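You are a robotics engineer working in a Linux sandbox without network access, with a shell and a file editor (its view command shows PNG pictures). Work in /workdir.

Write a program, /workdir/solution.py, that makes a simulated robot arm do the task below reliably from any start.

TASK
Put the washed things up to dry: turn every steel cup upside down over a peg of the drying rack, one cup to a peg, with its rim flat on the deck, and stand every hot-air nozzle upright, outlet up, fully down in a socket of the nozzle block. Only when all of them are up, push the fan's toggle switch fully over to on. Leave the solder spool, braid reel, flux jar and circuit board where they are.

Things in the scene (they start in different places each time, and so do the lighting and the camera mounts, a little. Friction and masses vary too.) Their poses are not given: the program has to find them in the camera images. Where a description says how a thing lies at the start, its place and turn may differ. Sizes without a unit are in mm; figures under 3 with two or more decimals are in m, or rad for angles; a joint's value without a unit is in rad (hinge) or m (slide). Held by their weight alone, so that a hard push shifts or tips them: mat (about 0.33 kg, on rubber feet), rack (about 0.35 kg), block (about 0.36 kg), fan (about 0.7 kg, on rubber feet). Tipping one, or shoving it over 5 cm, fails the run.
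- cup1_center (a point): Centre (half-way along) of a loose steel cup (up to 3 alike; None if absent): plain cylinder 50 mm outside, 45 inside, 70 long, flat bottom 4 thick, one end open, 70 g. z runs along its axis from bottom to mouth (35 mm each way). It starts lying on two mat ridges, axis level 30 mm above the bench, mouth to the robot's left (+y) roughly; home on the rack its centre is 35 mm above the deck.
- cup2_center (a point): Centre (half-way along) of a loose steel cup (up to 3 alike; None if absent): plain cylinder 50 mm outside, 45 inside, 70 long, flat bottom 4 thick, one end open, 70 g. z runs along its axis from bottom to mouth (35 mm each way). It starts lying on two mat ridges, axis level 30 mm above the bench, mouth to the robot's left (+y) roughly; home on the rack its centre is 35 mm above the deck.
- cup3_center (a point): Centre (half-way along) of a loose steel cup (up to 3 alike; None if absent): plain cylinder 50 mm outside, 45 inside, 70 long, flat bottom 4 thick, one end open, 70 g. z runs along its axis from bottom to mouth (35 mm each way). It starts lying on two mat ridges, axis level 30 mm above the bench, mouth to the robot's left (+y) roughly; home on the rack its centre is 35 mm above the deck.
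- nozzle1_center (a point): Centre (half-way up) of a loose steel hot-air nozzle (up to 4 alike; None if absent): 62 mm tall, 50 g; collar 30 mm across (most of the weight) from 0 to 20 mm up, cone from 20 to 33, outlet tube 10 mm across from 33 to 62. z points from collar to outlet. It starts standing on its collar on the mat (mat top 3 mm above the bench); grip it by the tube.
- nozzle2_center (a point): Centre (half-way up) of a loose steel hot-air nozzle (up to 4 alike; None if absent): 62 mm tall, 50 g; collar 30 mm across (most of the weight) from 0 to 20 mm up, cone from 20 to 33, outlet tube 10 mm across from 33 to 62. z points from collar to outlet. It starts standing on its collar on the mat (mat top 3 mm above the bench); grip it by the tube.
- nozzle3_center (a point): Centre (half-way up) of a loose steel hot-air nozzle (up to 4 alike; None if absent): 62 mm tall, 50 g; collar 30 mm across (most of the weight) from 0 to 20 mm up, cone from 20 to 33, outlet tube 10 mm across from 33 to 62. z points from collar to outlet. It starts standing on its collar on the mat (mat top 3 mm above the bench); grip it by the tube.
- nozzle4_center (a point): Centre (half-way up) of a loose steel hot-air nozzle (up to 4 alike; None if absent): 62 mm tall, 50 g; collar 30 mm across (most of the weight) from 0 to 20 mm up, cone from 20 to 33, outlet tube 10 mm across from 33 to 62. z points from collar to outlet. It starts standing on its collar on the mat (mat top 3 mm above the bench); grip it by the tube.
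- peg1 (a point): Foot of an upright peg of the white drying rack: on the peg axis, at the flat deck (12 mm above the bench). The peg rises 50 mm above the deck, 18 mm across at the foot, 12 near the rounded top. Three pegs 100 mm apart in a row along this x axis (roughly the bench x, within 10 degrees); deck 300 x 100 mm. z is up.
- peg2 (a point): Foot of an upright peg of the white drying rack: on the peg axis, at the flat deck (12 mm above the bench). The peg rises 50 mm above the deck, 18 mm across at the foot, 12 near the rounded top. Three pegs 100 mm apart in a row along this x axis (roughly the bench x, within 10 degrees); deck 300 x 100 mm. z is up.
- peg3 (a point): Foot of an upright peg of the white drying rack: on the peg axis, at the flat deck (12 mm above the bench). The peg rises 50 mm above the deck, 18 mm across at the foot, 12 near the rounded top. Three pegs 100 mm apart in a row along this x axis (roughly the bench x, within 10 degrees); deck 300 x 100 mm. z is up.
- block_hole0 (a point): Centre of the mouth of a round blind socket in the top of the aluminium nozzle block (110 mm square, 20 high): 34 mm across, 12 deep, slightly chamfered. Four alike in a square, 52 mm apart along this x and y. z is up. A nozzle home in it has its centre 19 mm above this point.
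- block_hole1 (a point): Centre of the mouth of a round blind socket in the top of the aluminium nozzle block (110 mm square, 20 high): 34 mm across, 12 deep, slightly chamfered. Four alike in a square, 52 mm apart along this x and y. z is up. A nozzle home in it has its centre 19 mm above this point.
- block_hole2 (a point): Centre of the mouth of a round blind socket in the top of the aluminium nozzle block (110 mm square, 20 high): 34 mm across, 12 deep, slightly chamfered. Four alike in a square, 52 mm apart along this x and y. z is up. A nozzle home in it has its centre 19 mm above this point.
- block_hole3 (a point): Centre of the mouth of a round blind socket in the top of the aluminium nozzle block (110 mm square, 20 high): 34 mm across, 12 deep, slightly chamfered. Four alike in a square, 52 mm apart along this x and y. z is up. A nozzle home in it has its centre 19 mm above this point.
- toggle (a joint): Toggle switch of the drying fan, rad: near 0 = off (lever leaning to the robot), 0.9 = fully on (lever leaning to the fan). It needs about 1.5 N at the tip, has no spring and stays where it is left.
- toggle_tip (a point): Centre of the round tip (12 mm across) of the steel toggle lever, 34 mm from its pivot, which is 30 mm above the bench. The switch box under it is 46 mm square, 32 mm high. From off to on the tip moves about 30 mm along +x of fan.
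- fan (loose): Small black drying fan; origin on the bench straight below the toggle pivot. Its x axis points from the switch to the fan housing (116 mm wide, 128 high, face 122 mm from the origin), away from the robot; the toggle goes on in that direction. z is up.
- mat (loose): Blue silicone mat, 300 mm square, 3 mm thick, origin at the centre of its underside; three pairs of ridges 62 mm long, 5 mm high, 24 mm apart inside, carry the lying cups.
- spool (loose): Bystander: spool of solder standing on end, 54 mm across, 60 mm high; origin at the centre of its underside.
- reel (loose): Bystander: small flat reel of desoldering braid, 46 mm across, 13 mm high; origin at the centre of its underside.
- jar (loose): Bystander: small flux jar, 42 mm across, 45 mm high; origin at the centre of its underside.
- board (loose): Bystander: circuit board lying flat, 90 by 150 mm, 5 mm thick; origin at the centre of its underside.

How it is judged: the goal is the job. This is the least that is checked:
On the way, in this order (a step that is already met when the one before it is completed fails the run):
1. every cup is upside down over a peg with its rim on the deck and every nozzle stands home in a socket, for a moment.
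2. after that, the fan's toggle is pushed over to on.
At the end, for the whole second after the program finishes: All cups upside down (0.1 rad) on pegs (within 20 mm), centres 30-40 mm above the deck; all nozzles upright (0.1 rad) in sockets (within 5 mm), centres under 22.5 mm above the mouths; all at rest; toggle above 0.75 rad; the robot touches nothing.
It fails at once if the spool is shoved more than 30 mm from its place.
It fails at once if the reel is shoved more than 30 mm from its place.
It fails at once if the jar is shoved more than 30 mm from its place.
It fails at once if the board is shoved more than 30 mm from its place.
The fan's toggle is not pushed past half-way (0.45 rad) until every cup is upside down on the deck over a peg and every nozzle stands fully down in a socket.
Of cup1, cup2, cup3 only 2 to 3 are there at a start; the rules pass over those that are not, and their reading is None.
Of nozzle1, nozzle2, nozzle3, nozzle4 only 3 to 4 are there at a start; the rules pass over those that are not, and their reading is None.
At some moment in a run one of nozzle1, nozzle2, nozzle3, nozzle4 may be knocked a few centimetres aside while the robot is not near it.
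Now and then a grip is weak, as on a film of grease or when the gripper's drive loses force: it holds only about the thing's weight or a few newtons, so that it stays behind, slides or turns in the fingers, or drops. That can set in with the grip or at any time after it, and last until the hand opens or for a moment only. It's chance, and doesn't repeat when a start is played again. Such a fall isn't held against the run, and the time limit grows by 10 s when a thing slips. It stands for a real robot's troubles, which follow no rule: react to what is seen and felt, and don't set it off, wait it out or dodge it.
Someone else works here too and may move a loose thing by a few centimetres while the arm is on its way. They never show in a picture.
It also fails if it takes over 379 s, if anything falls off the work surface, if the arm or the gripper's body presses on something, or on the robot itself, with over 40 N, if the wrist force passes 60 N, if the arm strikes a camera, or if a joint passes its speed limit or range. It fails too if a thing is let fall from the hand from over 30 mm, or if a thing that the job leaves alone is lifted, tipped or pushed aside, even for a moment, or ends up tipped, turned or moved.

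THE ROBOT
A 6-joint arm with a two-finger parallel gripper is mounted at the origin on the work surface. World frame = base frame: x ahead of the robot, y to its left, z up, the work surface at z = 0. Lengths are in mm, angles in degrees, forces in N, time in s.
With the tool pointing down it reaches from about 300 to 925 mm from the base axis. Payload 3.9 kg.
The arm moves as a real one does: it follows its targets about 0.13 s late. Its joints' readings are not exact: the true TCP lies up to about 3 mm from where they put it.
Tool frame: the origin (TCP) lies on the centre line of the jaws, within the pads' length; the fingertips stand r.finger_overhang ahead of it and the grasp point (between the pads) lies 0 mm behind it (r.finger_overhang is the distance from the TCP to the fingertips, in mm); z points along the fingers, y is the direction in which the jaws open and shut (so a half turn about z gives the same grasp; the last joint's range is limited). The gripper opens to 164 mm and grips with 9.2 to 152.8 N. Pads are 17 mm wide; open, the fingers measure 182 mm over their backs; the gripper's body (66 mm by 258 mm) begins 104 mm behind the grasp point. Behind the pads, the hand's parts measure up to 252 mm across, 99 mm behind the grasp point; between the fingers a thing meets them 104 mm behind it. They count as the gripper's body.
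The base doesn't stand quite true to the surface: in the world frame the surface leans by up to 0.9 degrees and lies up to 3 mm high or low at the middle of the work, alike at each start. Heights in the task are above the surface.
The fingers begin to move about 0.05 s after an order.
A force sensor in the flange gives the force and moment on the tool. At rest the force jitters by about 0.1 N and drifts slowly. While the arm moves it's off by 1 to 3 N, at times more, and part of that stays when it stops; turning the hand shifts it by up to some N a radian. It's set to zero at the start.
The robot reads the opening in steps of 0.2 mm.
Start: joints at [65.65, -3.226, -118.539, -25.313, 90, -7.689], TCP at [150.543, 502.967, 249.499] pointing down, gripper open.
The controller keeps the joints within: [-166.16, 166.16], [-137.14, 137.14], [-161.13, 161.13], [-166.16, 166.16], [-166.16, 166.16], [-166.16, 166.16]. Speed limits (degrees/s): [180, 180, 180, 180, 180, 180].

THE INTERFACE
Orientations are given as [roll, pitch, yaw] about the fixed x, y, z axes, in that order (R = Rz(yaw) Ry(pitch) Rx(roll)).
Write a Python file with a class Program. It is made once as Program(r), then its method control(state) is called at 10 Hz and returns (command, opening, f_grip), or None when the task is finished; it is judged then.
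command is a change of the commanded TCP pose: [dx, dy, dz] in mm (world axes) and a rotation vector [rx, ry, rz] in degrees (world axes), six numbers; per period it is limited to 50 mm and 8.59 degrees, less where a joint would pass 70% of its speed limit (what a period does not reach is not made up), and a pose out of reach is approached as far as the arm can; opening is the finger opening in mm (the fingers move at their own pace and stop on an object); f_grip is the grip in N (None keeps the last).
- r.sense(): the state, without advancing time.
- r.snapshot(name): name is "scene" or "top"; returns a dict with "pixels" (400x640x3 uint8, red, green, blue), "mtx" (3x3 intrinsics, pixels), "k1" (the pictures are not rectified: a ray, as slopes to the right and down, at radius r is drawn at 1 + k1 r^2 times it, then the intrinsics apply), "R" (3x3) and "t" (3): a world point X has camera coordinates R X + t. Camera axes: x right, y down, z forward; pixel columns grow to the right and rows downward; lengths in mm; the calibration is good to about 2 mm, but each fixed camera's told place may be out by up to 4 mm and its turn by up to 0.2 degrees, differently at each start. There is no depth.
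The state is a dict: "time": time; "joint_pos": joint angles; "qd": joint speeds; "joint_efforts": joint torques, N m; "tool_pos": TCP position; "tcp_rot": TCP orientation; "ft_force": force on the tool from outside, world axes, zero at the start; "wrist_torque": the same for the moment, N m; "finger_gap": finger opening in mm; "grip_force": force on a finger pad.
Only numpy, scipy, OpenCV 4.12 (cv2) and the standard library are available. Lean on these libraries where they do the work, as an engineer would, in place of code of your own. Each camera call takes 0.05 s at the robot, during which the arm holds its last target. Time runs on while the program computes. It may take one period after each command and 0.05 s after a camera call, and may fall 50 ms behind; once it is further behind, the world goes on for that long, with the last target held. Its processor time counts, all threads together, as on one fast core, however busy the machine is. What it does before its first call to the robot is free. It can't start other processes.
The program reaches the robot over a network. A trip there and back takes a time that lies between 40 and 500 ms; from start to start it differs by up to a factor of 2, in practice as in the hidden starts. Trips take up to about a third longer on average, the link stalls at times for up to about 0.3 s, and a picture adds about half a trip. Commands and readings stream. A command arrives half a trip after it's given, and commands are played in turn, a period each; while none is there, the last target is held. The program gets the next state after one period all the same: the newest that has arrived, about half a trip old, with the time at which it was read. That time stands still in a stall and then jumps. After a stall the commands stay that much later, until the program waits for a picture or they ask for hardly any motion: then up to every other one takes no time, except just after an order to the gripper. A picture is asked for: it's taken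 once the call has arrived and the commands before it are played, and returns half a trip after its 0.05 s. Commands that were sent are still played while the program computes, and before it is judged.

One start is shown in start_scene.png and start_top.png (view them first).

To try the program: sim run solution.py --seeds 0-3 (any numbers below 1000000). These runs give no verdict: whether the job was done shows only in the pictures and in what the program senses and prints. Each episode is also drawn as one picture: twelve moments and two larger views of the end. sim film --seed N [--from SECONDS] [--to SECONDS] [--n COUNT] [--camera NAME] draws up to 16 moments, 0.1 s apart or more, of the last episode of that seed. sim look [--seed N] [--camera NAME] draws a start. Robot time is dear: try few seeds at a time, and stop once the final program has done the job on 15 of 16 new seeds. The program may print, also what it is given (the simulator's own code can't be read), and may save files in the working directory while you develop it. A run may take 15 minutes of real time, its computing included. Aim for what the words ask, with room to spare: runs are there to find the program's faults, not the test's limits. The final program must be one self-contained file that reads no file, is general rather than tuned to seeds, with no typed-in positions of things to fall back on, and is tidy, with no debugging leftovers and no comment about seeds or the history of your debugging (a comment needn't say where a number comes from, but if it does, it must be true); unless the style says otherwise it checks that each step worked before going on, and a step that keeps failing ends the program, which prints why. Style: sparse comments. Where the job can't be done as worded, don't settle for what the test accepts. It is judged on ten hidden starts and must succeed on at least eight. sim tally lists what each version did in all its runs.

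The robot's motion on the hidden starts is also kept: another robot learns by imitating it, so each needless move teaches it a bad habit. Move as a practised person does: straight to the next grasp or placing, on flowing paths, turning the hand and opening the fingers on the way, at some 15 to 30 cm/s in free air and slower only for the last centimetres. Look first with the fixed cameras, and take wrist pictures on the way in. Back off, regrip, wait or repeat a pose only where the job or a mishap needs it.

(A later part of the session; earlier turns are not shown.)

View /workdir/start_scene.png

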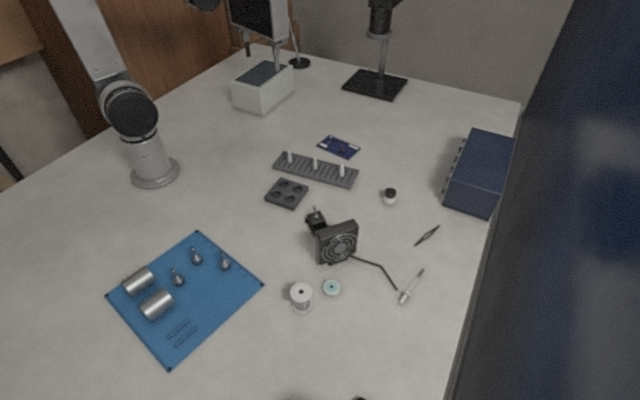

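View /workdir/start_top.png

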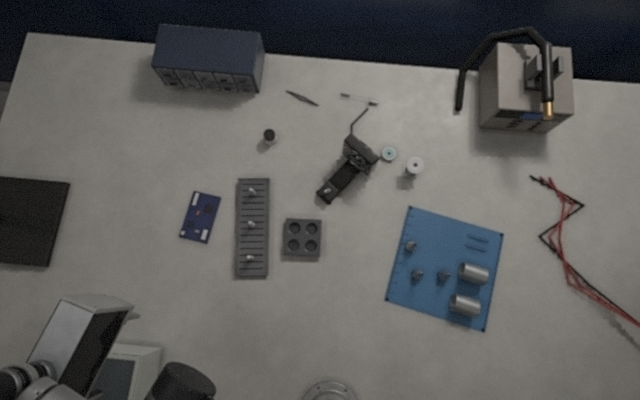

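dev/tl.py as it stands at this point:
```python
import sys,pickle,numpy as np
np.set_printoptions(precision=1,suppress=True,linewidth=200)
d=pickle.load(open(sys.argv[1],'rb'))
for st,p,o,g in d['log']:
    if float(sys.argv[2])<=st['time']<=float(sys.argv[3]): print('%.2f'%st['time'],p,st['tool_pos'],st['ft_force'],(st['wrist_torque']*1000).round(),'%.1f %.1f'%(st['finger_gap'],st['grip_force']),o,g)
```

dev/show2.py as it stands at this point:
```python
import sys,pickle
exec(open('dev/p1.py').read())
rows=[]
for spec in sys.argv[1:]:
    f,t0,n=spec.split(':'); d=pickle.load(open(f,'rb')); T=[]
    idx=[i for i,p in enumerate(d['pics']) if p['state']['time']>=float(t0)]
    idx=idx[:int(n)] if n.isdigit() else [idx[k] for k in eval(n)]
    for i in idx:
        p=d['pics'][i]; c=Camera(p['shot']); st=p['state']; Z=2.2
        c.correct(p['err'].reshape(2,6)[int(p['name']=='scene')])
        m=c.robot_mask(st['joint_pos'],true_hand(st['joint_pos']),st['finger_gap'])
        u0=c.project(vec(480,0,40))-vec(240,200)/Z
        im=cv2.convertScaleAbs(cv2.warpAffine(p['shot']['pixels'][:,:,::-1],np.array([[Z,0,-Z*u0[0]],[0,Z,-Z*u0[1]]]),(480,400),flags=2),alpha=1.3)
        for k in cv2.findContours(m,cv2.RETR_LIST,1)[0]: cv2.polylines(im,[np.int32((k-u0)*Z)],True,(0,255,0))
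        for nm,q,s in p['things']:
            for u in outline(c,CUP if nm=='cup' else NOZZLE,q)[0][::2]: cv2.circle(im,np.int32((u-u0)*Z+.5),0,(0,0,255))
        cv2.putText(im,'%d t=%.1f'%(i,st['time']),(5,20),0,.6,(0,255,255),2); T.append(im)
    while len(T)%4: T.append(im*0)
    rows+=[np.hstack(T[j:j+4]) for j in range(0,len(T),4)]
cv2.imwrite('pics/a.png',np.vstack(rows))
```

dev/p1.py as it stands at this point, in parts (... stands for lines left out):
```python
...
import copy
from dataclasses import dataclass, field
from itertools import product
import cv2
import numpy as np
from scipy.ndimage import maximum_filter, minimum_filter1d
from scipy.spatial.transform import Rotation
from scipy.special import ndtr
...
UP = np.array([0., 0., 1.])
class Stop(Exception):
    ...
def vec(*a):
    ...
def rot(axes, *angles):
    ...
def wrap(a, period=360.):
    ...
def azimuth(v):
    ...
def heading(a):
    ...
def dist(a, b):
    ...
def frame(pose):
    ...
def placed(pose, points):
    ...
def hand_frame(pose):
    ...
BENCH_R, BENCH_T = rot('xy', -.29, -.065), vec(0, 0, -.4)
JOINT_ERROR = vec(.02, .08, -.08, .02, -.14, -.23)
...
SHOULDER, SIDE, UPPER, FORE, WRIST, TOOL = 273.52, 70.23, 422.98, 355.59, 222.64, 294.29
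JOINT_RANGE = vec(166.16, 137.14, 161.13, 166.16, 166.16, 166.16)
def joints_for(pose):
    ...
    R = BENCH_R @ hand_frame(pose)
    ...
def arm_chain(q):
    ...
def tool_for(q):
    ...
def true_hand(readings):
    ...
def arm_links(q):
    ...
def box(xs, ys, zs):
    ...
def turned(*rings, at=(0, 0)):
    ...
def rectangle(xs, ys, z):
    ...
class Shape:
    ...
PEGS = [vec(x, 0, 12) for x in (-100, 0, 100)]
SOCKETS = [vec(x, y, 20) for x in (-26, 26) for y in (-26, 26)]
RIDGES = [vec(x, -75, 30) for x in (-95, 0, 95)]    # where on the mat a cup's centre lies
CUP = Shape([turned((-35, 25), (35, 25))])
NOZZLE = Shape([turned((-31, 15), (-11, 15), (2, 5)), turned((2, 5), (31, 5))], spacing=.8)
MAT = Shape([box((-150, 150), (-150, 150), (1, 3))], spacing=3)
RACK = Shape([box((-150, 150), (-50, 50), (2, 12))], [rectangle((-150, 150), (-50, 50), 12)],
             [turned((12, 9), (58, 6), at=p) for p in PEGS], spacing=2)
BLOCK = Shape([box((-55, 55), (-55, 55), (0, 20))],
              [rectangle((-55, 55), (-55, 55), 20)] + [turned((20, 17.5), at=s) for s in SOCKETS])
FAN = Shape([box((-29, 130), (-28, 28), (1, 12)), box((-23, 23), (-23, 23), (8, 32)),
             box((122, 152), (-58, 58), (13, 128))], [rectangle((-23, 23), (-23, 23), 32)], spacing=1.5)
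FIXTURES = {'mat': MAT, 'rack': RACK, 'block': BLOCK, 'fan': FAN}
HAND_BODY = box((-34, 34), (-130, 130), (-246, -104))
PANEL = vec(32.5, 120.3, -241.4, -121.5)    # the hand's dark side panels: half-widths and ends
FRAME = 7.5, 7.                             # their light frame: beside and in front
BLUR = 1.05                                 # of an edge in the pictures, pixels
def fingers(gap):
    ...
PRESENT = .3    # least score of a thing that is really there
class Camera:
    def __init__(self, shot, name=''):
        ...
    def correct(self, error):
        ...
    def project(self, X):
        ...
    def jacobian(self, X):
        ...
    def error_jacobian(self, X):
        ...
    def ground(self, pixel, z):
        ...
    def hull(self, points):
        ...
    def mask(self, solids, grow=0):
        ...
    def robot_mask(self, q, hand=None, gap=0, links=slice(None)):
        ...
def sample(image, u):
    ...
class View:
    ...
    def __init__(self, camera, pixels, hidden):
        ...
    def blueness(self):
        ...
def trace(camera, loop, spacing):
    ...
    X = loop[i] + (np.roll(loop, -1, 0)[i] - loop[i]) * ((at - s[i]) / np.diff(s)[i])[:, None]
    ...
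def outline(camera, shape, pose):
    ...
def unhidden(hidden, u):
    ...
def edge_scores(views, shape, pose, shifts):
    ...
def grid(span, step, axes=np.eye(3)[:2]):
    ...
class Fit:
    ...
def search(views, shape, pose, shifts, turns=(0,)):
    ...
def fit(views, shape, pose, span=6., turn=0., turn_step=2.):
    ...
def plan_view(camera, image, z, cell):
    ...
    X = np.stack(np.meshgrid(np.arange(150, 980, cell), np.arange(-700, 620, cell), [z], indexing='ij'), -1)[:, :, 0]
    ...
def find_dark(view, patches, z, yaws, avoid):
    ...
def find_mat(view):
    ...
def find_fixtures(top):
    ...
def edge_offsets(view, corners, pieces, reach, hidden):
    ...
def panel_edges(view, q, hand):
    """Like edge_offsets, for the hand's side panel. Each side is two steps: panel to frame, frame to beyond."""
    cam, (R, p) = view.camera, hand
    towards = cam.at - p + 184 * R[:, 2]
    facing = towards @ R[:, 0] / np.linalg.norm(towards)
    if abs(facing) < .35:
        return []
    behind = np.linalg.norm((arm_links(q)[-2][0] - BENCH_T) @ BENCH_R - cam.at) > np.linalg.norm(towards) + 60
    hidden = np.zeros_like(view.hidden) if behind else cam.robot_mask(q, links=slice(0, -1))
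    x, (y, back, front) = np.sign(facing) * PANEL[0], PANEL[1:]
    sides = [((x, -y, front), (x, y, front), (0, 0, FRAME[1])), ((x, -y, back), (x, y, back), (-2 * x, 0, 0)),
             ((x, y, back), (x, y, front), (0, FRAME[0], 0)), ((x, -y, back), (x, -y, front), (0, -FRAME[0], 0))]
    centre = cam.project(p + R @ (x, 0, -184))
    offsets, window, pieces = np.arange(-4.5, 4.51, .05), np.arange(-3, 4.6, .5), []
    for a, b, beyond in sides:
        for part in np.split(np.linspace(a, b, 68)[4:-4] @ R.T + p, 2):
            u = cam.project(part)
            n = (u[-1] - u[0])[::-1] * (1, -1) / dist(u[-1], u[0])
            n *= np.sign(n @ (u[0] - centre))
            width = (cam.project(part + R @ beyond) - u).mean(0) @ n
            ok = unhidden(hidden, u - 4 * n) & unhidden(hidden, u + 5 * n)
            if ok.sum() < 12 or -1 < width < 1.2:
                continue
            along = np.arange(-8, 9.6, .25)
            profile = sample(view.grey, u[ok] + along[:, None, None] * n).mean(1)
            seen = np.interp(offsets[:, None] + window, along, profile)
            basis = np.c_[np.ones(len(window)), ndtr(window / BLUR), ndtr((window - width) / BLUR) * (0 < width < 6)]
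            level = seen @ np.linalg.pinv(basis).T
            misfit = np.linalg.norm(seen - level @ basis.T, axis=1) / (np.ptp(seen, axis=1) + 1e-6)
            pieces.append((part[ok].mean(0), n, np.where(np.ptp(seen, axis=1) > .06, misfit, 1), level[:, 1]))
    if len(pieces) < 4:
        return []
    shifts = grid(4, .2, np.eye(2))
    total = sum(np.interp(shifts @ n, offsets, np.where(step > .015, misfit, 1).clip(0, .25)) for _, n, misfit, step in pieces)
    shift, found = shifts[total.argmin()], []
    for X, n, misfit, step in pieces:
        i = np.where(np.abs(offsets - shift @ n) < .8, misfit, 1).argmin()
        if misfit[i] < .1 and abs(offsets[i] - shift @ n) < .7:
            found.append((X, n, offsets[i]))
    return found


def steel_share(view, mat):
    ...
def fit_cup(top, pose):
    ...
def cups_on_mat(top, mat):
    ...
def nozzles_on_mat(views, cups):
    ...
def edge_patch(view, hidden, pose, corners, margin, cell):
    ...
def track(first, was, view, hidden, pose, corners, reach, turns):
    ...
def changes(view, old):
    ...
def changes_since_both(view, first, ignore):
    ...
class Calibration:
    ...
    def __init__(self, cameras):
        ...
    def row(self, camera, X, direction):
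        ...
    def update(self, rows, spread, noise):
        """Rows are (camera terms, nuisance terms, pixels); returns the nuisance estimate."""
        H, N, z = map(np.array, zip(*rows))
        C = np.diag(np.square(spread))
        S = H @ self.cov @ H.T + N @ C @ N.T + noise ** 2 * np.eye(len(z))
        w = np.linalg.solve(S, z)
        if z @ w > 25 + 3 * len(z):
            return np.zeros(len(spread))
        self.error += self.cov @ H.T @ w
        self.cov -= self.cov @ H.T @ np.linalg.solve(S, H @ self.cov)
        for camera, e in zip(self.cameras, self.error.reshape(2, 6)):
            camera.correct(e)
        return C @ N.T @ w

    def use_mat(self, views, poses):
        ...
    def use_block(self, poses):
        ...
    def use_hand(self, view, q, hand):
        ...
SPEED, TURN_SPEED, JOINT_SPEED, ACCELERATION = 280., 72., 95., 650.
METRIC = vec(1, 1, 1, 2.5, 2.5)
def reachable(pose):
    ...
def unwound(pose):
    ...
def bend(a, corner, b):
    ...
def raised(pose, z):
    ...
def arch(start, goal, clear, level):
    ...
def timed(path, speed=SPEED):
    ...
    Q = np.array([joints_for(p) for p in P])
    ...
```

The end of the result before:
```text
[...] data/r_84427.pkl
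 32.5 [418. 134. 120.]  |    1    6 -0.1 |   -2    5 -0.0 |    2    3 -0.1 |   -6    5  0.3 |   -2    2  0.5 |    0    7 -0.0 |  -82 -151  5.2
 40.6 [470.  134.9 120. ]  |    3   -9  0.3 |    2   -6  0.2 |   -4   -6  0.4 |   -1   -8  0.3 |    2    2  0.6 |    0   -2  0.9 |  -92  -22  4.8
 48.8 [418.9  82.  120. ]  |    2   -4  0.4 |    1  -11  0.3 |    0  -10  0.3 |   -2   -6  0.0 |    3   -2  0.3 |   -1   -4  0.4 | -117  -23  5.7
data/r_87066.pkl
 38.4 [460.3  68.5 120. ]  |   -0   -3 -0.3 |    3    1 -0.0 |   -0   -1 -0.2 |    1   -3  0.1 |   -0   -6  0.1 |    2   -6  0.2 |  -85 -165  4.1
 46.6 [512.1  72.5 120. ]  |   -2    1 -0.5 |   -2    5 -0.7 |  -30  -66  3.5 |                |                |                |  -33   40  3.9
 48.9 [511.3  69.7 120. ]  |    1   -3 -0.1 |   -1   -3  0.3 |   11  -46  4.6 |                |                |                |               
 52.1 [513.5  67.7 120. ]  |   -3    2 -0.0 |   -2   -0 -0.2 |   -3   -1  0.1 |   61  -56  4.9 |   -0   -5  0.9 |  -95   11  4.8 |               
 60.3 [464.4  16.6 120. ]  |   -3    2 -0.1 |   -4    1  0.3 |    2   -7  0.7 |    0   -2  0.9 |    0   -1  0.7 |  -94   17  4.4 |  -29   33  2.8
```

```bash
cd /workdir; mkdir -p data/b3; mv data/r_*.pkl data/b3/; sed -n '/seed 30: ran/,/seed 31: ran/p' /tmp/o.txt | grep "sharpen\|placed.*cup\|calib\|plan cup\|moved" | cut -c1-150; python3 dev/tl.py data/b3/r_69088.pkl 6 15.2 | awk 'NR%2' | cut -c1-140;  python3 dev/show2.py data/b3/r_69088.pkl:0.9:12
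```

View /workdir/pics/a.png

```text
    0.8 plan cup [ 563.74 -168.79   25.76   94.5   -45.  ] [622.55 334.57  47.76  94.5   45.  ] 2
    5.9 calib top [ 3.96 -8.88  0.  ]
    5.9 sharpen 0.14 0.91 [0.   0.25 0.   0.   0.  ]
    5.9 sharpen 0.15 1.0 [-0.5  0.   0.   0.   0. ]
    5.9 plan cup [ 568.18 -178.09   25.76   94.5   -45.  ] [626.41 325.9   47.76  94.5   45.  ] 2
    7.3 calib top [-0.01 -0.57  0.  ]
    7.3 sharpen 0.13 0.91 [0.75 0.25 0.   0.   0.  ]
    7.3 sharpen 0.15 1.0 [-0.25  0.    0.    0.    0.  ]
    12.5 calib scene [-0.51  2.23  0.  ]
    12.5 moved mat scene 0.95 0.99 [1.75 0.37 0.   0.5  0.  ]
    13.1 calib top [-1.47  2.71  0.  ]
    13.1 sharpen 0.15 1.0 [ 1.25 -1.    0.    0.    0.  ]
    15.1 plan cup [ 667.18 -171.17   25.76   95.    -45.  ] [524.66 337.8   47.76  95.    45.  ] 1
    18.5 calib top [-0.2  -0.56  0.  ]
    18.5 placed top cup 2 0.61 0.61 1.0 [ 0. -4.  0.  0.  0.]
    18.5 sharpen 0.14 0.91 [-0.25  0.25  0.    0.    0.  ]
    21.0 plan cup [ 666.5  -171.69   25.76   95.    -45.  ] [524.63 337.26  47.76  95.    45.  ] 1
    22.2 moved mat top 0.85 0.96 [2.25 0.07 0.   0.   0.  ]
    22.2 sharpen 0.14 0.92 [-0.5  1.5  0.   0.   0. ]
    27.3 moved mat scene 0.93 1.0 [ 0.89 -0.06  0.    0.    0.  ]
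    32.4 calib scene [0.39 0.49 0.  ]
    36.1 calib scene [-0.08  0.47  0.  ]
    36.1 placed scene cup 1 0.46 0.46 1.0 [ 6. -4.  0.  0.  0.]
6.06 [ 567.3 -202.4   98.9   94.5  -45. ] [ 567.5 -200.2   92. ] [-0.7 -1.1  1.3] [-1715.   -97.    36.] 74.0 0.0 74 0
6.25 [ 570.6 -209.4   92.1   94.5  -45. ] [ 567.5 -200.2   91.9] [-0.7 -0.9  1.1] [-1720.  -106.    19.] 74.0 0.0 74 0
6.45 [ 570.6 -209.5   89.    94.5  -45. ] [ 567.5 -200.5   94.3] [-0.8 -0.2 -1. ] [-1764.  -104.    33.] 74.0 0.0 74 0
6.63 [ 570.6 -209.5   89.    94.5  -45. ] [ 570.5 -205.7  101.8] [-1.1 -1.1  1.7] [-1599.  -141.    12.] 74.0 0.0 74 0
7.48 [ 570.1 -200.2   84.5   94.5  -45. ] [ 572.  -209.6   92. ] [-0.8 -0.6  1. ] [-1714.  -101.    19.] 74.0 0.0 74 0
7.67 [ 569.4 -186.9   69.3   94.5  -45. ] [ 571.9 -209.5   92. ] [-0.5 -0.9  1. ] [-1723.  -111.    20.] 74.0 0.0 74 0
7.89 [ 569.  -180.1   47.5   94.5  -45. ] [ 571.2 -207.7   90. ] [-0.6 -2.2  1.2] [-1779.   -94.    51.] 74.0 0.0 74 0
8.07 [ 568.9 -178.6   28.3   94.5  -45. ] [ 571.1 -198.8   85.1] [-0.7 -1.9  2.2] [-1692.   -99.    60.] 74.0 0.0 74 0
8.28 [ 568.9 -178.5   25.8   94.5  -45. ] [ 571.  -186.8   70.2] [-1.  -1.3  1.4] [-1658.   -91.    38.] 74.0 0.0 0.0 0
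8.47 [ 568.9 -178.5   25.8   94.5  -45. ] [ 570.6 -180.8   50.3] [-0.8 -0.2  0.9] [-1682.  -120.    35.] 74.0 0.0 0.0 0
8.68 [ 568.9 -178.5   25.8   94.5  -45. ] [ 570.2 -178.9   31.7] [-0.6 -1.  -0.3] [-1782.  -113.    25.] 74.0 0.0 0.0 0
8.88 [ 568.9 -178.5   25.8   94.5  -45. ] [ 570.3 -179.    28.8] [-5.4 -1.6  2. ] [-1544.   544.   660.] 51.9 1.3 0.0 0
9.05 [ 568.9 -178.5   38.5   94.5  -45. ] [ 570.5 -179.    28.7] [-2.2 -1.6  2.5] [-1395.   230.   341.] 49.9 11.0 0.0 0
9.28 [ 568.9 -178.5   76.3   94.5  -45. ] [ 570.5 -179.    28.7] [-2.8 -1.3  3.9] [-1135.   342.   417.] 49.9 11.0 0.0 0
9.46 [ 570.5 -164.5  113.    94.5  -42.5] [ 570.4 -178.9   28.7] [-1.  -2.1  1. ] [-1751.   -86.    64.] 49.9 11.0 0.0 0
9.68 [ 575.5 -120.8  134.3   94.5  -34.7] [ 569.5 -178.1   43.5] [-1.  -1.4 -1.2] [-1952.  -156.    24.] 49.9 11.0 0.0 0
9.88 [581.7 -66.2 139.9  94.5 -25. ] [ 570.5 -177.3   80.8] [-0.8 -2.6 -0.6] [-1914.  -149.    34.] 49.9 11.0 0.0 0
10.07 [588.  -11.2 140.   94.5 -15.2] [ 573.  -162.2  115.5] [-1.3 -3.4 -0.6] [-1863.  -119.    63.] 49.9 11.0 0.0 0
10.29 [594.3  43.8 140.   94.5  -5.3] [ 579.1 -112.8  137.6] [-0.6 -1.6  0.4] [-1437.  -105.    66.] 49.9 11.0 0.0 0
10.46 [600.5  98.7 140.   94.5   4.5] [584.  -67.1 141.9] [-1.6 -2.3  0.5] [-1093.  -119.    43.] 49.9 11.0 0.0 0
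10.66 [606.8 153.7 140.   94.5  14.3] [589.8 -11.8 142.1] [-2.  -1.9 -0.3] [-695. -101.   32.] 49.9 11.0 0.0 0
10.88 [613.1 208.7 140.   94.5  24.1] [596.2  48.  142.4] [-1.7 -1.   0.4] [-207.  -53.   30.] 49.9 11.0 0.0 0
11.09 [619.3 263.6 137.8  94.5  33.9] [602.3 107.6 141.6] [-1.5 -1.2 -0.4] [267. -10.  36.] 49.9 11.0 0.0 0
11.28 [624.4 308.1 129.4  94.5  41.8] [608.2 160.2 141.2] [-1.2 -0.2 -1. ] [670.  18.   9.] 49.9 11.0 0.0 0
11.48 [626.4 325.4 114.9  94.5  44.9] [614.5 215.2 140.6] [-0.8 -0.5 -0.5] [1090.   51.   22.] 49.9 11.0 0.0 0
11.68 [626.4 325.9 111.8  94.5  45. ] [620.6 269.6 137.4] [-0.6  1.1 -0.9] [1557.   42.   54.] 49.9 11.0 0.0 0
11.86 [626.4 325.9 111.8  94.5  45. ] [624.1 307.1 129.6] [-1.7  1.3 -2. ] [1851.   82.   41.] 49.9 11.0 0.0 0
13.26 [624.4 331.7 104.8  94.5  45. ] [626.7 327.3 111.7] [-1.5 -0.8 -1.7] [1845.   97.   32.] 49.9 11.0 0.0 0
13.44 [624.4 331.7  85.7  94.5  45. ] [626.7 327.3 111.7] [-1.5 -0.5 -1.8] [1834.   93.   32.] 49.9 11.0 0.0 0
13.63 [624.4 331.7  66.5  94.5  45. ] [626.5 328.7 111.4] [-0.5 -0.9 -1.1] [1743.  103.    9.] 49.9 11.0 0.0 0
13.86 [624.4 331.7  53.6  94.5  45. ] [625.6 333.3  98.5] [-0.8  0.1 -1.4] [1815.   94.   36.] 49.9 11.0 0.0 0
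14.06 [624.4 331.7  50.1  94.5  45. ] [624.8 333.   79.5] [-1.2 -0.7 -2.7] [1876.  117.    8.] 49.9 11.0 0.0 0
14.25 [624.4 331.7  47.6  94.5  45. ] [625.  333.2  64. ] [-0.5 -0.5 -2. ] [1891.   95.   44.] 49.9 11.0 0.0 0
14.46 [624.4 331.7  46.8  94.5  45. ] [627.1 333.3  56.2] [-4.9 -1.  21.4] [-2415.   826.  -853.] 49.9 11.0 0.0 0
14.64 [624.4 331.7  46.8  94.5  45. ] [627.6 333.8  53.5] [-4.9  2.3 20.5] [-1716.   796.  -765.] 49.9 11.0 0.0 0
14.84 [624.4 331.7  46.8  94.5  45. ] [627.7 334.   51.2] [-5.2  3.9 19.9] [-1491.   796.  -750.] 49.9 11.0 74 0
15.05 [624.4 331.7  49.9  94.5  45. ] [627.7 334.1  50.6] [-5.2  2.7 20.3] [-1756.   828.  -779.] 49.9 11.0 74 0
```

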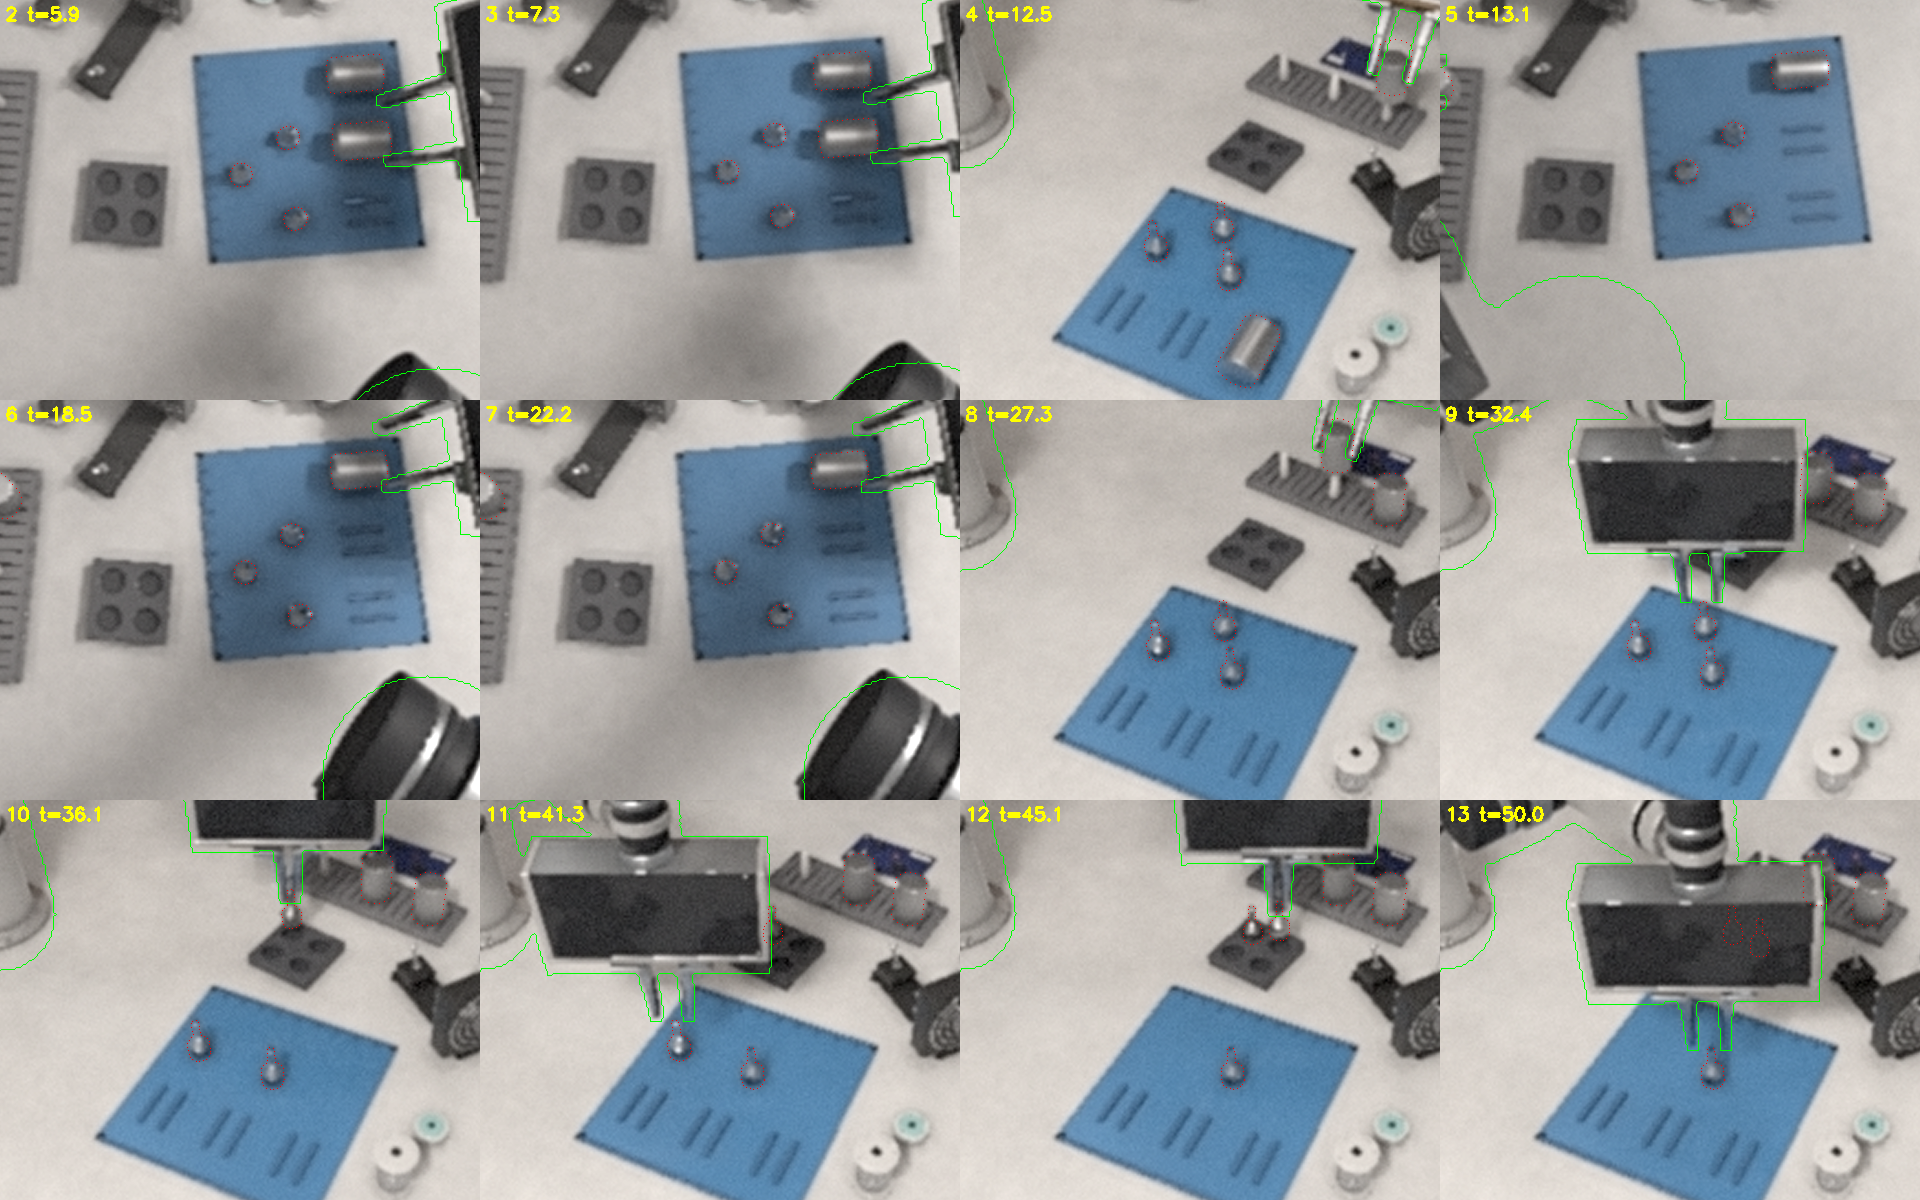

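```bash
cd /workdir; cat > dev/t12.py <<'E'
import sys,pickle,glob
exec(open('dev/p1.py').read())
np.set_printoptions(precision=1,suppress=True,linewidth=220)
for f in sorted(glob.glob('data/b3/*')+glob.glob('data/d5/*')+glob.glob('data/b2/*')):
    d=pickle.load(open(f,'rb')); print(f[5:],' '.join('%s%s'%(n[2][0],n[3][:2]) for n in d['notes'] if n[1]=='calib')[:150],[round(float(n[3]),1) for n in d['notes'] if n[1]=='touch' and n[2]=='cup'])
d=pickle.load(open('data/b3/r_69088.pkl','rb')); T=[]
for i in 2,3,4,5,6,9:
    p=d['pics'][i]; c=Camera(p['shot']); c.correct(d['pics'][2]['err'].reshape(2,6)[int(p['name']=='scene')]); q=p['state']['joint_pos']; h=true_hand(q)
    v=View(c,p['shot']['pixels'],c.robot_mask(q,h,74)); E=panel_edges(v,q,h); print(i,[(n.round(1),round(o,1)) for X,n,o in E])
    u0=c.project(h[1]-180*h[0][:,2])-80; Z=4; im=cv2.convertScaleAbs(cv2.warpAffine(p['shot']['pixels'][:,:,::-1],np.array([[Z,0,-Z*u0[0]],[0,Z,-Z*u0[1]]]),(640,640),flags=2),alpha=1.5)
    for X,n,o in E: cv2.circle(im,np.int32((c.project(X)-u0)*Z+.5),2,(0,0,255),-1); cv2.circle(im,np.int32((c.project(X)+o*n-u0)*Z+.5),2,(0,255,0),-1)
    T.append(im)
cv2.imwrite('pics/a.png',np.vstack([np.hstack(T[:3]),np.hstack(T[3:])]))
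E
python3 dev/t12.py
```

View /workdir/pics/a.png

```text
b2/r_111619.pkl t[-0.9 -2.2] s[-0.7  0.5] t[-0.  0.] s[ 0.1 -0.2] s[ 0.3 -0.2] s[0.2 0. ] s[-0.  0.] t[-0.  0.] t[-0.1  0.3] [-1.7, 0.6, -0.0]
b2/r_46397.pkl t[-0.8 -1.6] s[-0.4  0.4] t[-0.6  0.7] t[-0.2 -0.1] s[0.  0.1] s[-0.  0.] s[-0.  0.] [2.7, 2.2, 0.7]
b2/r_54526.pkl t[2.  1.1] s[0.4 0.6] t[0. 0.] t[0. 0.] s[ 0.5 -0.3] s[ 0.1 -0.1] [1.5, -0.2]
b2/r_78189.pkl t[ 0.3 -2.3] s[0.1 0.7] t[-0.6 -0.5] s[0.4 0.1] s[0.2 0. ] [1.8, 1.2]
b3/r_120812.pkl t[-1.6 -0.6] s[-0.1  0.2] t[0. 0.] s[ 0.3 -0.1] t[0. 0.] s[-0.  -0.1] t[0. 0.] s[-0.  0.] [-1.3, -1.4, -0.7]
b3/r_33752.pkl t[-3.4 -1.3] s[0.5 0.8] t[-0.5  0.4] t[-0.1 -0.1] t[-0.1  0.1] s[0.3 0.1] s[ 0.1 -0. ] [-0.5, -0.3]
b3/r_39422.pkl t[-0.9 -2.9] s[0.4 0.2] t[ 0.9 -1.9] t[ 0.  -0.5] s[0.3 0.3] s[0.1 0.1] [-0.5, 0.1, -0.3]
b3/r_68094.pkl t[ 0.5 -0.2] s[-0.2  0.6] t[0.4 1.1] s[0.4 0.1] s[0.1 0. ] [0.4, -0.4, -0.2]
b3/r_69088.pkl t[ 4.  -8.9] t[-0.  -0.6] s[-0.5  2.2] t[-1.5  2.7] t[-0.2 -0.6] s[0.4 0.5] s[-0.1  0.5] [8.7, 6.5]
b3/r_70221.pkl t[ 0.4 -2.6] s[0.1 0. ] t[0. 0.] s[ 0.1 -0.1] s[ 0.2 -0. ] [-1.0, -0.5]
b3/r_84427.pkl t[-2.7 -0.5] s[0.2 0.1] t[ 0.1 -0.6] s[0.2 0.1] s[0.1 0.1] [0.5, 0.6]
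b3/r_87066.pkl t[ 1.3 -4.2] s[0.5 1. ] t[0. 0.] s[ 0.3 -0. ] t[0. 0.] s[0.1 0. ] t[0. 0.] [0.8, -0.7]
d5/r_144477.pkl t[-0.6  0.9] s[0.3 0.1] t[ 0.3 -0.5] s[ 0.1 -0. ] s[0.3 0.1] s[ 0.1 -0. ] s[ 0.1 -0.3] [-2.9, 2.9, -2.0]
d5/r_161084.pkl t[-0.9 -1.7] s[-0.1 -1.2] t[-1.  -0.5] t[-1.1  0.7] s[-0.   0.1] s[0.2 0.1] s[0.3 0.1] s[0.1 0. ] s[0. 0.] [0.4, 0.9, -0.3, -1.7]
d5/r_53818.pkl t[2.1 0.3] s[-1.1 -0.2] t[ 0.1 -0.6] t[-1.1  0.6] s[-0.   0.1] [0.1]
d5/r_87668.pkl t[2.9 1.6] s[-1.2 -0.4] t[-0.6 -0.3] s[0.  0.2] t[-0.2  0.2] s[ 0.1 -0.1] t[-0.  0.] s[0.1 0. ] t[0. 0.] [0.8, 2.7, 7.0]
2 [(array([-1. ,  0.2]), np.float64(4.4)), (array([-0.3, -1. ]), np.float64(-0.7)), (array([-0.3, -1. ]), np.float64(-0.7))]
3 [(array([ 1. , -0.2]), np.float64(-0.7)), (array([-0.3, -1. ]), np.float64(-0.5)), (array([-0.3, -1. ]), np.float64(-0.6)), (array([0.1, 1. ]), np.float64(0.4))]
4 [(array([-0.2,  1. ]), np.float64(0.3)), (array([1. , 0.3]), np.float64(-0.6)), (array([1. , 0.3]), np.float64(-0.5)), (array([-1. , -0.3]), np.float64(0.4)), (array([-1. , -0.3]), np.float64(0.3))]
5 [(array([ 1., -0.]), np.float64(0.2)), (array([ 0.2, -1. ]), np.float64(-1.3)), (array([ 0.2, -1. ]), np.float64(-1.2))]
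6 [(array([-1. ,  0.2]), np.float64(4.5)), (array([-0.4, -0.9]), np.float64(0.2)), (array([-0.4, -0.9]), np.float64(0.1)), (array([0.2, 1. ]), np.float64(0.4))]
9 [(array([0., 1.]), np.float64(-0.9)), (array([1., 0.]), np.float64(-0.4)), (array([1., 0.]), np.float64(-0.4)), (array([-1. ,  0.2]), np.float64(-0.0)), (array([-1. ,  0.2]), np.float64(0.0))]
```

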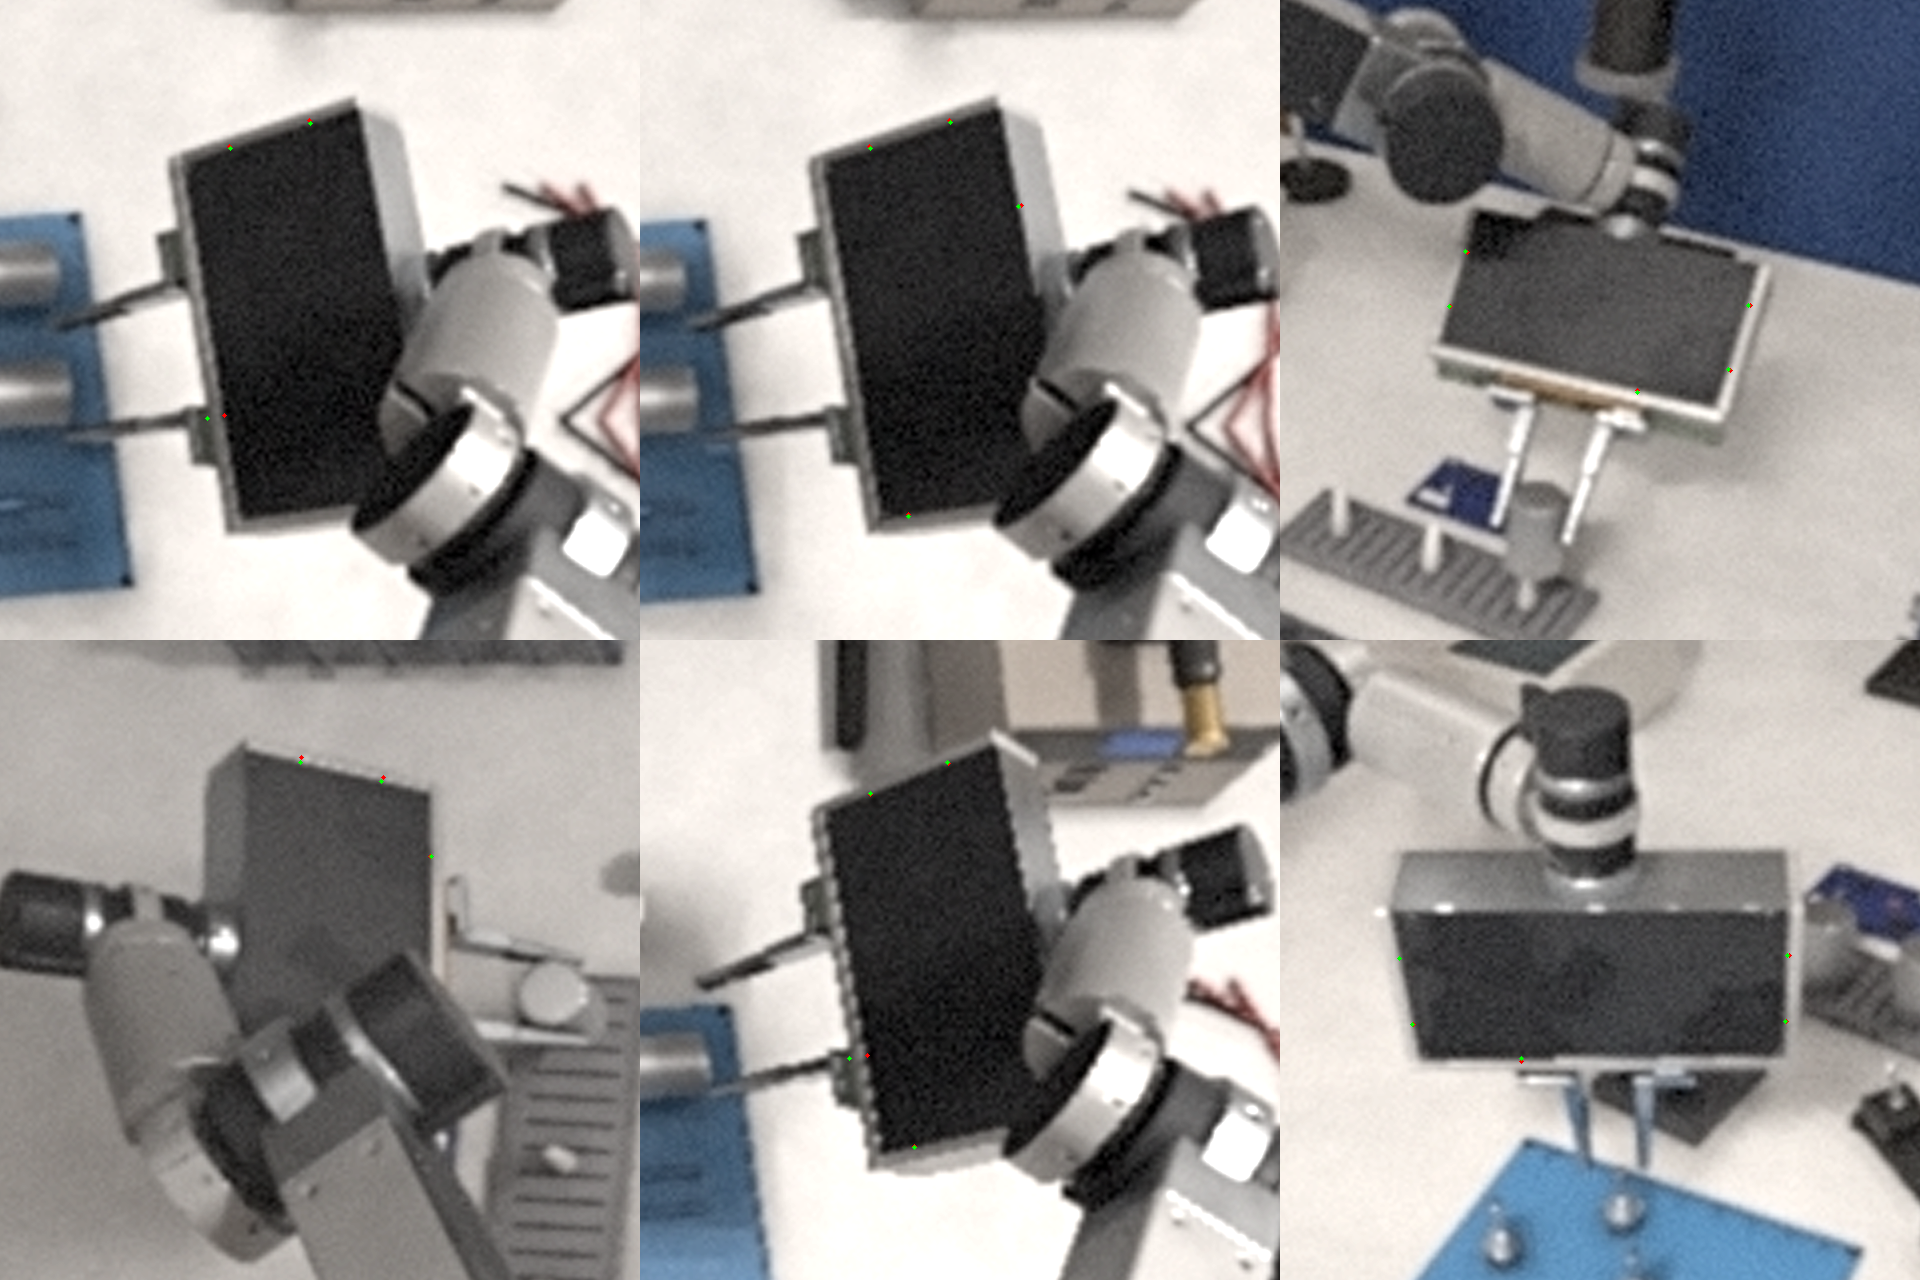

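```bash
cd /workdir; cp dev/p1.py /tmp/p1_before.py; cat > /tmp/e.py <<'E'
exec(open('dev/ed.py').read())
sub(P1,"""    for a, b, beyond in sides:
        for part in np.split(np.linspace(a, b, 68)[4:-4] @ R.T + p, 2):
""","""    for a, b, beyond in sides:
        line = np.linspace(a, b, 68)[4:-4] @ R.T + p
        # The fingers' carriage adjoins the middle of the front side.
        for part in (line[:16], line[-16:]) if beyond[2] else np.split(line, 2):
""")
sub(P1,"shifts = grid(4, .2, np.eye(2))","shifts = grid(2.6, .2, np.eye(2))")
sub(P1,"if z @ w > 25 + 3 * len(z):","if z @ w > 10 + 3 * len(z):")
E
python3 /tmp/e.py; cat > dev/t13.py <<'E'
import sys,pickle,glob
exec(open(sys.argv[1]).read())
np.set_printoptions(precision=1,suppress=True,linewidth=220)
A=[]
for f in sorted(glob.glob('data/b3/*')+glob.glob('data/d5/*')+glob.glob('data/b2/*')+glob.glob('data/old2/*')):
    d=pickle.load(open(f,'rb')); P=d['pics']; cams={p['name']:Camera(p['shot']) for p in P[:2]}
    mk=lambda p:View(cams[p['name']],p['shot']['pixels'],cams[p['name']].robot_mask(p['state']['joint_pos'],true_hand(p['state']['joint_pos']),p['state']['finger_gap']))
    V=[mk(p) for p in P[:2]]; C=Calibration([v.camera for v in V]); F=find_fixtures(V[0]); a=fit(V[:1],MAT,F['mat'],8,4).pose; C.use_mat(V,[a,fit(V[1:],MAT,a,16).pose])
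    b=fit(V[:1],BLOCK,F['block'],10,8).pose; C.use_block([b,fit(V[1:],BLOCK,b,6).pose]); top=cams['top']; u=top.project(b[:3]); out=[]
    for p in P[2:-1]:
        if abs(p['state']['qd']).max()<.6:
            n=len(panel_edges(mk(p),p['state']['joint_pos'],true_hand(p['state']['joint_pos']))); e=C.error.copy()
            C.use_hand(mk(p),p['state']['joint_pos'],true_hand(p['state']['joint_pos'])); out.append((p['name'][0]+str(n)+('x' if n>2 and (e==C.error).all() else ''),top.ground(u,0)[:2]-b[:2]))
    print(f[5:],' '.join(o[0] for o in out)[:40].ljust(40),out[0][1],out[min(2,len(out)-1)][1],out[-1][1]); A.append(out[0][1]-out[-1][1])
print(np.sqrt(np.mean(np.square(A),0)))
E
python3 dev/t13.py /tmp/p1_before.py > /tmp/a.txt & python3 dev/t13.py dev/p1.py > /tmp/b.txt; wait; cat /tmp/a.txt /tmp/b.txt
```

```text
b2/r_111619.pkl t6 s4 t0 s7 s8 s8 s8x t0 t4              [-0.9 -2.2] [-1.6 -1.6] [-1.1 -1.7]
b2/r_46397.pkl t5 s8 t3 t4 s7 s7 s8                     [-0.8 -1.6] [-1.8 -0.5] [-2.  -0.4]
b2/r_54526.pkl t4 s3 t0 t0 s8 s8                        [2.  1.1] [2.4 1.7] [3.  1.3]
b2/r_78189.pkl t5 s5 t4 s8 s8                           [ 0.3 -2.3] [-0.3 -2.1] [ 0.3 -1.9]
b3/r_120812.pkl t6 s5 t0 s8 t0 s8 t0 s6x                 [-1.6 -0.6] [-1.7 -0.4] [-1.4 -0.6]
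b3/r_33752.pkl t4 s6 t4 t3 t4 s8 s7                     [-3.4 -1.3] [-3.4 -0.1] [-3.2 -0.1]
b3/r_39422.pkl t4 s6 t3 t3 s8 s8                        [-0.9 -2.9] [ 0.3 -4.5] [ 0.7 -4.7]
b3/r_68094.pkl t6 s5 t3 s8 s8                           [ 0.5 -0.2] [0.8 1.5] [1.2 1.6]
b3/r_69088.pkl t3 t4 s5 t3 t3 s4 s8                     [ 4.  -8.9] [ 3.4 -7.2] [ 2.1 -4.1]
b3/r_70221.pkl t6 s4 t0 s7 s6                           [ 0.4 -2.6] [ 0.5 -2.6] [ 0.7 -2.7]
b3/r_84427.pkl t5 s3 t4 s8 s8                           [-2.7 -0.5] [-2.4 -1. ] [-2.1 -0.8]
b3/r_87066.pkl t3 s4 t0 s8 t0 s7 t0                     [ 1.3 -4.2] [ 1.9 -3.2] [ 2.3 -3.1]
d5/r_144477.pkl t5 s4 t4 s8 s7 s7 s8                     [-0.6  0.9] [-0.   0.5] [0.5 0.2]
d5/r_161084.pkl t5 s5 t4 t4 s8 s3 s8 s7 s7x              [-0.9 -1.7] [-1.9 -3.3] [-2.4 -2.3]
d5/r_53818.pkl t6 s3 t5 t3 s5                           [2.1 0.3] [ 1.1 -0.5] [0.1 0.2]
d5/r_87668.pkl t5 s4 t3 s8 t7 s7 t0 s8 t0               [2.9 1.6] [1.1 0.9] [1.2 1.3]
old2/r_114888.pkl t4 s5 t0 t0 t4 s4 t0 t4 s6 s7 s6 s8 s6 s [-2.  -0.4] [-3.   0.1] [-3.2  0.1]
old2/r_28766.pkl t5 s5 t0 t0 t5 s5 s7 s6 s5 s5 s7 s6 s7 s [ 0.5 -0.3] [0.6 0.1] [1.3 0.1]
old2/r_49896.pkl t5 s5 t0 t3 s4 s8 s6 s8 t0 s8 s7 s8 s6 s [-1.1 -0.8] [-0.  -0.3] [-0.  -0.6]
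old2/r_98645.pkl t4 s5 t4 t5 s4 t4 s8 s7 s8 s6 s8 s6 t0   [-0.3 -3.3] [-1.4 -2.6] [-1.  -2.4]
[1.1 1.3]
b2/r_111619.pkl t6 s3 t0 s7 s8 s7 s7x t0 t4              [-1.2 -2.2] [-1.7 -1.6] [-1.2 -1.7]
b2/r_46397.pkl t5 s7 t4 t4 s6 s7 s8                     [-0.8 -1.5] [-1.8 -0.5] [-1.9 -0.4]
b2/r_54526.pkl t5 s3 t0 t0 s8 s8                        [2.1 1.3] [2.4 1.9] [2.7 1.3]
b2/r_78189.pkl t5 s5 t4 s8 s7                           [ 0.3 -2.3] [-0.1 -1.9] [ 0.4 -1.8]
b3/r_120812.pkl t6 s5 t0 s8 t0 s8 t0 s6x                 [-1.5 -0.6] [-1.6 -0.5] [-1.7 -0.7]
b3/r_33752.pkl t4 s4 t4 t3 t4 s8 s7                     [-3.2 -1.3] [-3.3 -0.3] [-3.2 -0.1]
b3/r_39422.pkl t4 s5 t3 t3 s8 s8                        [-0.9 -2.9] [ 0.1 -3.3] [ 0.8 -4.2]
b3/r_68094.pkl t6 s4 t3 s8 s8                           [ 0.5 -0.2] [0.8 0.1] [1.2 0.6]
b3/r_69088.pkl t3 t4 s4 t3 t4 s5 s7                     [ 1.8 -1.1] [ 1.8 -0.9] [ 2.  -0.2]
b3/r_70221.pkl t6 s4 t0 s8 s6                           [ 0.4 -2.6] [ 0.5 -2.6] [ 0.6 -2.7]
b3/r_84427.pkl t6 s3 t4 s8 s8                           [-2.8 -0.6] [-2.4 -1.1] [-2.1 -0.9]
b3/r_87066.pkl t3 s4 t0 s8 t0 s6 t0                     [ 1.4 -4.1] [ 1.9 -3.1] [ 2.1 -3.1]
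d5/r_144477.pkl t5 s4 t4 s8 s7 s5 s6x                    [-0.6  0.9] [-0.   0.5] [0.2 0.5]
d5/r_161084.pkl t5 s5 t4 t3x s8 s3 s8 s6 s6x             [-0.9 -1.7] [-1.9 -3.3] [-1.6 -3. ]
d5/r_53818.pkl t6 s3 t4 t3x s6                          [2.1 0.3] [ 1.1 -0.5] [ 1.2 -0.4]
d5/r_87668.pkl t5 s4 t3 s8 t7 s7 t0 s7 t0               [2.9 1.4] [1.1 0.8] [1.2 1.3]
old2/r_114888.pkl t5 s5 t0 t0 t5 s5 t0 t4 s6 s8 s6 s8 s6 s [-1.7 -0.2] [-2.8  0.2] [-3.2  0.1]
old2/r_28766.pkl t5 s5 t0 t0 t5 s5 s6 s4 s5 s5 s7 s5 s7 s [ 0.5 -0.3] [0.6 0.1] [0.9 0.1]
old2/r_49896.pkl t4 s5 t0 t3 s4 s8 s6 s8 t0 s8 s8 s8 s7 s [-1.  -0.6] [-0.  -0.1] [-0.4 -0.7]
old2/r_98645.pkl t4 s4 t4 t5 s4 t3 s8 s8 s8 s7 s8 s6 t0   [-0.4 -3.2] [-1.3 -2.6] [-1.1 -2.2]
[0.8 0.7]
```

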